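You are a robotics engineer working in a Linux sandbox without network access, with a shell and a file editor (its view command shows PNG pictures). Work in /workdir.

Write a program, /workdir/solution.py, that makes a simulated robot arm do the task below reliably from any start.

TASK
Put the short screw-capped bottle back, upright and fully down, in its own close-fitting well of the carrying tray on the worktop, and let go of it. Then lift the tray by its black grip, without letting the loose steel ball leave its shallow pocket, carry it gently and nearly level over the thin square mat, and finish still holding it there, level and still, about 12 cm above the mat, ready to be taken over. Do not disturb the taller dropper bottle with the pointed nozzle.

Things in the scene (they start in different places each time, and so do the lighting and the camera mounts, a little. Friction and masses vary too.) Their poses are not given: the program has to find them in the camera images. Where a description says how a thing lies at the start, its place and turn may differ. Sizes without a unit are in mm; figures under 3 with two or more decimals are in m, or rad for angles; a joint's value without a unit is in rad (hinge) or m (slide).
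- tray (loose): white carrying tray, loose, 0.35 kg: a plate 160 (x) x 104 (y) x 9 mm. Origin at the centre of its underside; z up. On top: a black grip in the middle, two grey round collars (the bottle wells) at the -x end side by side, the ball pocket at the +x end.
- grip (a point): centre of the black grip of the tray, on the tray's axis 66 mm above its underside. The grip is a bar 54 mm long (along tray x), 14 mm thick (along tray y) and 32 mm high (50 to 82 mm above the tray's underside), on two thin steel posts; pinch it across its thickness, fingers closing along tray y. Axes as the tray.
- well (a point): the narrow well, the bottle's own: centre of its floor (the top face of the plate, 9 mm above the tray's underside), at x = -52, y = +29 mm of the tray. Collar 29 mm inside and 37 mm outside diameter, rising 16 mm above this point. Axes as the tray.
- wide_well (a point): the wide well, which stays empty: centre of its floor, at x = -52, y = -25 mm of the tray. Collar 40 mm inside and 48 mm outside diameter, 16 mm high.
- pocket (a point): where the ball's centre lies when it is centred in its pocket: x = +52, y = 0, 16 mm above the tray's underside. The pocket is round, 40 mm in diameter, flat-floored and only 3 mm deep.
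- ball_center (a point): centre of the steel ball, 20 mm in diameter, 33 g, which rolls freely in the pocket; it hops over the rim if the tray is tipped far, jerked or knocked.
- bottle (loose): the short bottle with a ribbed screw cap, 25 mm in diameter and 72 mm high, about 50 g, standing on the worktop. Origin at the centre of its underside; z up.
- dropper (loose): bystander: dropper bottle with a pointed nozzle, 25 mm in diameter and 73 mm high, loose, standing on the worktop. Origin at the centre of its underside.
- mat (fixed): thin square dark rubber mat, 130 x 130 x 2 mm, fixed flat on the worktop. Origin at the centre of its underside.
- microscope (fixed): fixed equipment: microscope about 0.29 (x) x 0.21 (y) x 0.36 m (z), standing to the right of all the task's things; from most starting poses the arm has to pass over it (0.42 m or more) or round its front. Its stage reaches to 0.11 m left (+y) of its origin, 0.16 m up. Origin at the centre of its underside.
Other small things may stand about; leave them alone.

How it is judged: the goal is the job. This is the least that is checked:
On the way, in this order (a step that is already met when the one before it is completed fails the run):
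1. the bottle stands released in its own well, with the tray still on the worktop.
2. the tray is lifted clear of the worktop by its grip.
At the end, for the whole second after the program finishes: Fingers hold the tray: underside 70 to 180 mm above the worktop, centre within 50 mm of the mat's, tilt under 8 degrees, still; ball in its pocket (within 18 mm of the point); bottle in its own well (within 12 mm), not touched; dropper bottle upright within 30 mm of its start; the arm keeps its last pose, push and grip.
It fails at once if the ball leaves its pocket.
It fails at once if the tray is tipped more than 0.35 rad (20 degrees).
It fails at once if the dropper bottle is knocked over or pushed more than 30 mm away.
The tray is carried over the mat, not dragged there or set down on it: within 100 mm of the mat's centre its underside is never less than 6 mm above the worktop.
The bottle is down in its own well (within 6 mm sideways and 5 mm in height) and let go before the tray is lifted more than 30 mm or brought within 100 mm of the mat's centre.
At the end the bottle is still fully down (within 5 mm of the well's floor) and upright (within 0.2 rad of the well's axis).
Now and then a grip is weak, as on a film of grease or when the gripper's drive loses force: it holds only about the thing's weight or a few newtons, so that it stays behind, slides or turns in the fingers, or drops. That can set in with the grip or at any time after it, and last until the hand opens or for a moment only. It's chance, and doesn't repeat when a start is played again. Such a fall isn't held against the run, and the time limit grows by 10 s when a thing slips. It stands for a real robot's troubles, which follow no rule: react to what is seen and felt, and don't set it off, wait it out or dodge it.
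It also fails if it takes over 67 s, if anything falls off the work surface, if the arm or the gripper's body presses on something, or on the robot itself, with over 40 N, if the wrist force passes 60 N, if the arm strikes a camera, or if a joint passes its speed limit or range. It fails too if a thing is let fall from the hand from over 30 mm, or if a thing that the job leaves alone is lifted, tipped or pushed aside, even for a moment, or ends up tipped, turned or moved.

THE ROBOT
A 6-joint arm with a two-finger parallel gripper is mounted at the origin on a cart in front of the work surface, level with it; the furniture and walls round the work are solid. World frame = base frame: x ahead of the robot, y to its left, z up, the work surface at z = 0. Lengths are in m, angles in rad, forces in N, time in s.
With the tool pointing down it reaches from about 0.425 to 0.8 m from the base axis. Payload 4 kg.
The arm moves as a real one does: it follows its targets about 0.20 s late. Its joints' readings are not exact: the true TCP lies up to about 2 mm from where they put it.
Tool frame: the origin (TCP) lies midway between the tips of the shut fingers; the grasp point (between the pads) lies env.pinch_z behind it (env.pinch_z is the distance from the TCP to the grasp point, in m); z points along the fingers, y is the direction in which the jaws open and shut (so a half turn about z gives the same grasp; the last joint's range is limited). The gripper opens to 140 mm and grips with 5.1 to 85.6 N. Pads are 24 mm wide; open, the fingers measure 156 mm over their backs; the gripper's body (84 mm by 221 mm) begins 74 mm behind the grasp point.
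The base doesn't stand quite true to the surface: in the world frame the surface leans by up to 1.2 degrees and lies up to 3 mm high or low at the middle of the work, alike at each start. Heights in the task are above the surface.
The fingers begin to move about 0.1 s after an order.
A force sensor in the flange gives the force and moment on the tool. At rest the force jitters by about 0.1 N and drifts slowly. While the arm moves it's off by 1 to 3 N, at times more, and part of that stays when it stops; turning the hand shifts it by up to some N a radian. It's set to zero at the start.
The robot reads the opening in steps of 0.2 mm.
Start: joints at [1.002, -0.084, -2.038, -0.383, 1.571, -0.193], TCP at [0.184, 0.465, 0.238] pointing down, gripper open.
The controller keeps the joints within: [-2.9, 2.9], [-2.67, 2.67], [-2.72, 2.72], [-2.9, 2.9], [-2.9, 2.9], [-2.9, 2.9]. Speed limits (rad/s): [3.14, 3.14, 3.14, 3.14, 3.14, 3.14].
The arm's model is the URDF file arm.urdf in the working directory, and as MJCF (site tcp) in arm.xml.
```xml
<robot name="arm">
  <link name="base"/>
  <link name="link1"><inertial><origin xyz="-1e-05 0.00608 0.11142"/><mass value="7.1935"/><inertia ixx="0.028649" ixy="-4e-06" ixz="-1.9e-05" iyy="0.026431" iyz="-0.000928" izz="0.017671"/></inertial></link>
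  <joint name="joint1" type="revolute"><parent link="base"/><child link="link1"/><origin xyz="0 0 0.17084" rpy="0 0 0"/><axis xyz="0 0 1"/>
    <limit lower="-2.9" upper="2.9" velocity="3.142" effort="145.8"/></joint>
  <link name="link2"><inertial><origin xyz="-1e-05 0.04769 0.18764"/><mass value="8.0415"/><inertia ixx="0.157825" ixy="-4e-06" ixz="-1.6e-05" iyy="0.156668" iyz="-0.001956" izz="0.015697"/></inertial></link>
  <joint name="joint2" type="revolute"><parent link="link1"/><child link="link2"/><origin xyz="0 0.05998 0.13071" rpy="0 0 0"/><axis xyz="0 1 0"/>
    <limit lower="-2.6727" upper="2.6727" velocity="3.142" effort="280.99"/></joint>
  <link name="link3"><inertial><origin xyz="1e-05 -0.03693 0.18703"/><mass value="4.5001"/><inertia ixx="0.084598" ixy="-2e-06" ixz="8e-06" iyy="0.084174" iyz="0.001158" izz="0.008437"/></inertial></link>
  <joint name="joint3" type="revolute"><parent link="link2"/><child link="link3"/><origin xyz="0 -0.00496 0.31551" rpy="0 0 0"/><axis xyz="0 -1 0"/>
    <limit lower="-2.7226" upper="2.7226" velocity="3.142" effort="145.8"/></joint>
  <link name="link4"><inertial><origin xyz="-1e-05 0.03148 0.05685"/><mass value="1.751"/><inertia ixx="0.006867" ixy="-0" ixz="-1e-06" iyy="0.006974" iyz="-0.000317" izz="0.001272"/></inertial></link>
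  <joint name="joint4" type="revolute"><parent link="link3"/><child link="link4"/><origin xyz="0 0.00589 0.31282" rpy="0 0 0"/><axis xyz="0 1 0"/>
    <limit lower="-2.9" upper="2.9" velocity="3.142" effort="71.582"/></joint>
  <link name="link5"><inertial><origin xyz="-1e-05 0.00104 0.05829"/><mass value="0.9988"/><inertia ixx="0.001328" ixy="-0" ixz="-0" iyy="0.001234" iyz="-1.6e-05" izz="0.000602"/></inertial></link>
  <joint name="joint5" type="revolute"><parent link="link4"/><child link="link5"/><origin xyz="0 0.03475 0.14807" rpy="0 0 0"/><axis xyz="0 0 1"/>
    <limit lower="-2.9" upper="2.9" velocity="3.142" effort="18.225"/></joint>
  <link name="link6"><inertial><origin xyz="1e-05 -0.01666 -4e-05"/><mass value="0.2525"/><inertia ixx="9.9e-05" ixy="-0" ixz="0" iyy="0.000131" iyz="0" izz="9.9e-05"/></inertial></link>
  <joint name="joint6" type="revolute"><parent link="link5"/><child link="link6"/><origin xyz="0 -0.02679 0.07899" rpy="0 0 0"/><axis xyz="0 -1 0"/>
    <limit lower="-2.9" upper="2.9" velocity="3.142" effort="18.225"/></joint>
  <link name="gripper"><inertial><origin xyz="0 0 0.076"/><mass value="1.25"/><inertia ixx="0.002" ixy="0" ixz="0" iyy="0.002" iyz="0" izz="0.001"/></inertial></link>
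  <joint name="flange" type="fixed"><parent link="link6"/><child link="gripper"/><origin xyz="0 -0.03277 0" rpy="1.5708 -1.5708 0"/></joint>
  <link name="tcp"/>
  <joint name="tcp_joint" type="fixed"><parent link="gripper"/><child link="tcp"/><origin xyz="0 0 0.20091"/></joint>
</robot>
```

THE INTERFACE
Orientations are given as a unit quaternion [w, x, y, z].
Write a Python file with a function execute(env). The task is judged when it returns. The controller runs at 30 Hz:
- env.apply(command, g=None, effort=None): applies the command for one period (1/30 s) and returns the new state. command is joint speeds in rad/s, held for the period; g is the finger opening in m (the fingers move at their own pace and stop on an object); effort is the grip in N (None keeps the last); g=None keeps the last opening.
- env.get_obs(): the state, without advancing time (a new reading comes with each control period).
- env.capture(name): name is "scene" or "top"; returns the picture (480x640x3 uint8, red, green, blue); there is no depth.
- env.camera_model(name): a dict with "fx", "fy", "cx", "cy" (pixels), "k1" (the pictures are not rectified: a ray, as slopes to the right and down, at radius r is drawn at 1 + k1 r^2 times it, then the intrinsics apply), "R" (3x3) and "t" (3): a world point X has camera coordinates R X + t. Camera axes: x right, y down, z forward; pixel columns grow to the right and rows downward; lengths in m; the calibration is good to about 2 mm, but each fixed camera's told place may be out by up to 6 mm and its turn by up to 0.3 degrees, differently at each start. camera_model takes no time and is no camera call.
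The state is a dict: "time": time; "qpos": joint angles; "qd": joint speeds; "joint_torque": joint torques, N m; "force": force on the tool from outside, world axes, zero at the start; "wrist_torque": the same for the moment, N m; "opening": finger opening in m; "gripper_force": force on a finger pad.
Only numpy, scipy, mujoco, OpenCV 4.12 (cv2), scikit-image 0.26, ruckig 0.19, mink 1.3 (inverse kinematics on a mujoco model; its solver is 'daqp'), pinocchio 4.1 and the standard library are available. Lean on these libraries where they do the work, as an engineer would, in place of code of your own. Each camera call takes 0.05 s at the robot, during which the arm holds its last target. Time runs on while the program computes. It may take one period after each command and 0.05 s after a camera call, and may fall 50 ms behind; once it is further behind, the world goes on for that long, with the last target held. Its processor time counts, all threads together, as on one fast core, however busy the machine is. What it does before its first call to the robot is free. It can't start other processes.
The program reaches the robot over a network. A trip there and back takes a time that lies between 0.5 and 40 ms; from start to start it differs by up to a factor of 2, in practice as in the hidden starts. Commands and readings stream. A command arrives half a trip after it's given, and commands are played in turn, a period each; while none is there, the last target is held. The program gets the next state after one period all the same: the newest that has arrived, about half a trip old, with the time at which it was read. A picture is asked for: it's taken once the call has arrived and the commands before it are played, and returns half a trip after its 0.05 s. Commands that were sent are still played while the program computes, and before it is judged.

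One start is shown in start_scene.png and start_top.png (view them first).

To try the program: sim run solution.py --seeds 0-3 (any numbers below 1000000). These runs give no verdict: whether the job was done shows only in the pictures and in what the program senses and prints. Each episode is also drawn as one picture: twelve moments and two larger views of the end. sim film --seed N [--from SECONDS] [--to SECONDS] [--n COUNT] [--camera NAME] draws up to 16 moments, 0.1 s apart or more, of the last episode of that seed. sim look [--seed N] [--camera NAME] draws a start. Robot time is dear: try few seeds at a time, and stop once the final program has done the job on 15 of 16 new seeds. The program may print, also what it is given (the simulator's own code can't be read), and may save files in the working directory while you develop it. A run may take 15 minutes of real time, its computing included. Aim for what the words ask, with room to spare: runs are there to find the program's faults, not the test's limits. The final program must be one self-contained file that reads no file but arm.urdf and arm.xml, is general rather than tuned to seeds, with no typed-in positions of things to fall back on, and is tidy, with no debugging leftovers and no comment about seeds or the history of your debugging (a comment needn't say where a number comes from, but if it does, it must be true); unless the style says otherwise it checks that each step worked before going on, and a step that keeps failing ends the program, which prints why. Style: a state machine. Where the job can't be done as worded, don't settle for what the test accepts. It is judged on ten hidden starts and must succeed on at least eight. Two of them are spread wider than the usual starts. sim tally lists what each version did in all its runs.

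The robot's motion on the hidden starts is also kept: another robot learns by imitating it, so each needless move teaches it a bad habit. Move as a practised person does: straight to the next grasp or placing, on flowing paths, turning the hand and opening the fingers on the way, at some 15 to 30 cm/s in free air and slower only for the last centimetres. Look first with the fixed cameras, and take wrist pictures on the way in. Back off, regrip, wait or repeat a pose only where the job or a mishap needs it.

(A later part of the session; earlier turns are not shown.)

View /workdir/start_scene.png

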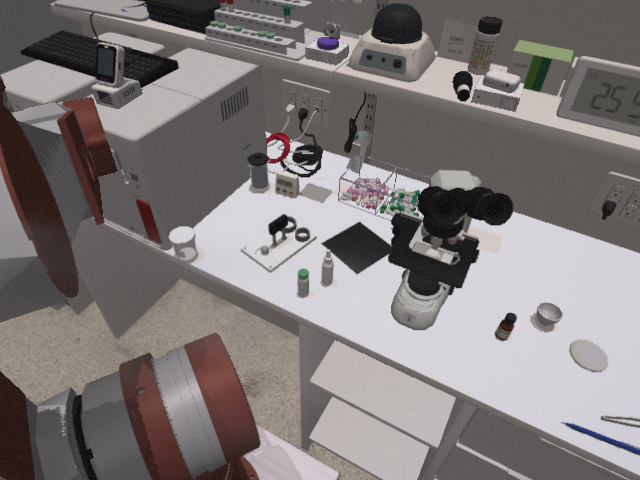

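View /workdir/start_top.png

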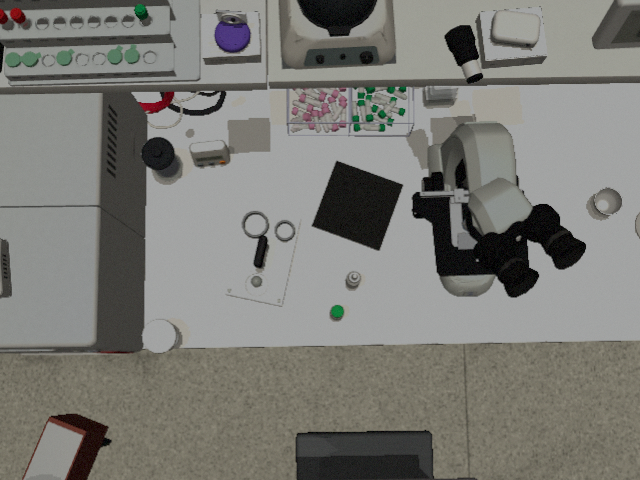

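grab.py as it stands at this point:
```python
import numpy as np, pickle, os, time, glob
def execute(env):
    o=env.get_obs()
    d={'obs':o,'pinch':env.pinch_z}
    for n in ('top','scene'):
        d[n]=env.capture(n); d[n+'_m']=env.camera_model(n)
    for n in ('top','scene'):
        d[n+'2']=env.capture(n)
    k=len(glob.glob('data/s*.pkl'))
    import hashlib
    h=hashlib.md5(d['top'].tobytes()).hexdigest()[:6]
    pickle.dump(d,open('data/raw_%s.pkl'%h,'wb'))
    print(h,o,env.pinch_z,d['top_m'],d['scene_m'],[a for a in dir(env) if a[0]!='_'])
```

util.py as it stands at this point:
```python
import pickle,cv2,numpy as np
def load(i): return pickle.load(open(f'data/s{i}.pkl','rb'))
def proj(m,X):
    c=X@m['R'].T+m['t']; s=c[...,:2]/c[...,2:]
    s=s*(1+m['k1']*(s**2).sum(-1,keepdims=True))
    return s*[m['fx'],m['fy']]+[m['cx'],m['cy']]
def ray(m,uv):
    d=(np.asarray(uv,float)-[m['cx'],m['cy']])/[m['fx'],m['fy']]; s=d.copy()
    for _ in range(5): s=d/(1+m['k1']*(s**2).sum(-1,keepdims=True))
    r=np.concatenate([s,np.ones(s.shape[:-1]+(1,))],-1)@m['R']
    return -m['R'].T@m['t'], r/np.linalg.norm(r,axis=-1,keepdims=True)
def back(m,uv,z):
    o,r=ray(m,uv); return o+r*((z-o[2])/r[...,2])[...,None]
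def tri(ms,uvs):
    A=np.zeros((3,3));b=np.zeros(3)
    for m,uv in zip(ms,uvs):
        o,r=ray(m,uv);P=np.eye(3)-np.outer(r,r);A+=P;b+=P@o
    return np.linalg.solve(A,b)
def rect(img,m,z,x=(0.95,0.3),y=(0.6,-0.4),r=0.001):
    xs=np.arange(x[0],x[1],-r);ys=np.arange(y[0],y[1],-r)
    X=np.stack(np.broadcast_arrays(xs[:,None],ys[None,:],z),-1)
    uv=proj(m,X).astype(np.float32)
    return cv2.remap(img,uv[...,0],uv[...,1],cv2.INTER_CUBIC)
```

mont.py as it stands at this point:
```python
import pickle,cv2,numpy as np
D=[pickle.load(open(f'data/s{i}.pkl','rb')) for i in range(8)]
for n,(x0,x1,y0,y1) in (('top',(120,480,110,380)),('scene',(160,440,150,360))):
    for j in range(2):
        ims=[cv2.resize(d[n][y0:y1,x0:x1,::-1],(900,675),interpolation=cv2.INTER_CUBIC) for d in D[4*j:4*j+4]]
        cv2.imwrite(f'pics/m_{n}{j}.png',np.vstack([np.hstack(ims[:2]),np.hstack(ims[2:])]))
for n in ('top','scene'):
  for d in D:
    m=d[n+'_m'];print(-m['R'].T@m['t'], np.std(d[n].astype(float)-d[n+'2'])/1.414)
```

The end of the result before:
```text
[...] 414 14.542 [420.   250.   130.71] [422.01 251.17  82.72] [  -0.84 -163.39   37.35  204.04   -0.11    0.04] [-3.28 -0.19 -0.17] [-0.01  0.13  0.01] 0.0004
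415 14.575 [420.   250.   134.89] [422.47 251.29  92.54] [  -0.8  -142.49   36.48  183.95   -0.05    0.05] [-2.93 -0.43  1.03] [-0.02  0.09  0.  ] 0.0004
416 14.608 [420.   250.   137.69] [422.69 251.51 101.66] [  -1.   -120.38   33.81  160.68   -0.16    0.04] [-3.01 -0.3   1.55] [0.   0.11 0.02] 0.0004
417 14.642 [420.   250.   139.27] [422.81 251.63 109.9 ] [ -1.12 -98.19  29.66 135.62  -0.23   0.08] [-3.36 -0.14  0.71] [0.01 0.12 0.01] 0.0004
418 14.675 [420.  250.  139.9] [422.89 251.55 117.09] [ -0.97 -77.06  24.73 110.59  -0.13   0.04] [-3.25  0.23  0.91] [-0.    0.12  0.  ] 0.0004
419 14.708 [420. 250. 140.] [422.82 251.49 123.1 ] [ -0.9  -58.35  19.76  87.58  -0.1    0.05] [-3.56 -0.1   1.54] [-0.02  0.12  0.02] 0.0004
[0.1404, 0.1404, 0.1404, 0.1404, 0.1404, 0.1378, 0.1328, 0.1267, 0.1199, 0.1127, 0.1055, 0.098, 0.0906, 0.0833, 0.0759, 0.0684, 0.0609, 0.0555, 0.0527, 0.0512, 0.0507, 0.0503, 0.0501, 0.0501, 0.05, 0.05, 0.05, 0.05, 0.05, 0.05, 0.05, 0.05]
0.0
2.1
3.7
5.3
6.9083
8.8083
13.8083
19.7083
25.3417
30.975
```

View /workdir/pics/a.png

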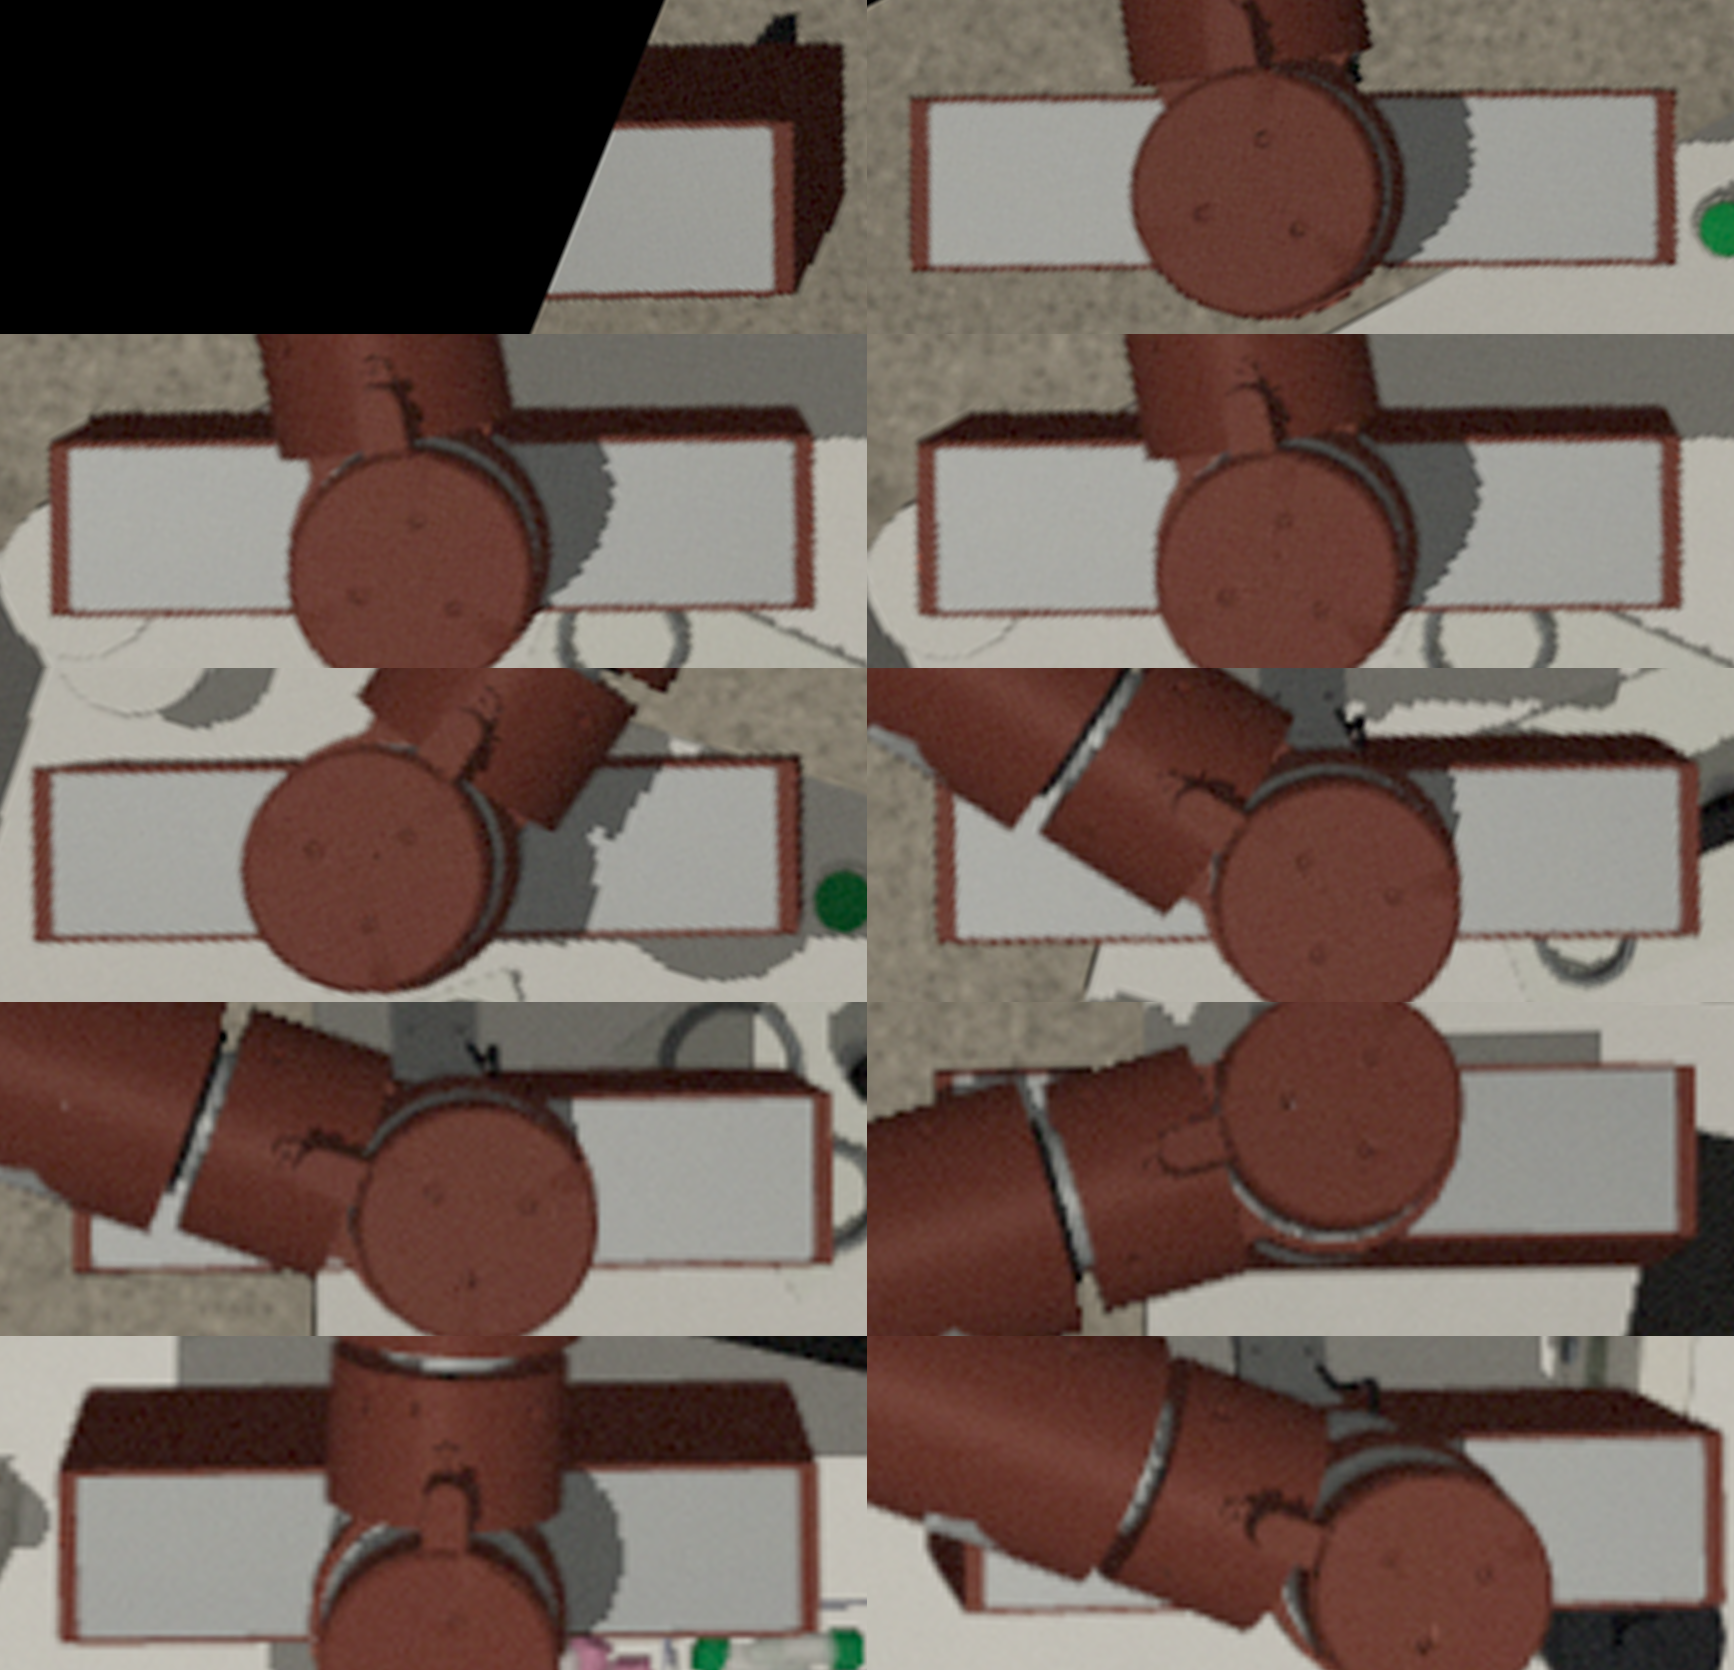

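```bash
cd /workdir; cat > grab.py <<'E'
import numpy as np, pickle, hashlib
def execute(env):
    d={'obs':env.get_obs()}
    for n in ('top','scene'):
        d[n]=env.capture(n); d[n+'_m']=env.camera_model(n)
    a=env.get_obs();b=env.apply(np.zeros(6))
    d['top2']=env.capture('top')
    for i in range(5): c=env.apply(np.zeros(6))
    h=hashlib.md5(d['top'].tobytes()).hexdigest()[:6]
    pickle.dump(d,open('data/raw_%s.pkl'%h,'wb'))
    print('H',h,[(round(o['time'],3),round(o['qpos'][3],4)) for o in (d['obs'],a,b,c)])
E
sim run grab.py --seeds 8-31 > grab.out; grep ' H ' grab.out | head -6
i=8; for h in $(grep ' H ' grab.out | awk '{print $2}'); do mv data/raw_$h.pkl data/s$i.pkl; i=$((i+1)); done
cat > mont.py <<'E'
from util import *
ims=[rect(d['top'],d['top_m'],0.,(.8,.36),(.48,-.16),.00145)[...,::-1] for d in map(load,range(8,32))]
cv2.imwrite('pics/a.png',np.vstack([np.hstack(ims[i:i+4]) for i in range(0,24,4)]))
E
python mont.py
```

View /workdir/pics/a.png

```text
    H 038db1 [(0.0, np.float64(-0.3786)), (0.1, np.float64(-0.3786)), (0.133, np.float64(-0.3786)), (0.35, np.float64(-0.3786))]
    H 245325 [(0.0, np.float64(-0.3785)), (0.1, np.float64(-0.3786)), (0.133, np.float64(-0.3786)), (0.35, np.float64(-0.3786))]
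    H e14b7d [(0.0, np.float64(-0.3786)), (0.1, np.float64(-0.3786)), (0.133, np.float64(-0.3786)), (0.35, np.float64(-0.3786))]
    H 274fbb [(0.0, np.float64(-0.3786)), (0.1, np.float64(-0.3786)), (0.133, np.float64(-0.3786)), (0.35, np.float64(-0.3786))]
    H 5625da [(0.0, np.float64(-0.3786)), (0.1, np.float64(-0.3786)), (0.133, np.float64(-0.3786)), (0.35, np.float64(-0.3786))]
    H c8e8a7 [(0.0, np.float64(-0.3786)), (0.1, np.float64(-0.3786)), (0.133, np.float64(-0.3786)), (0.35, np.float64(-0.3786))]
```

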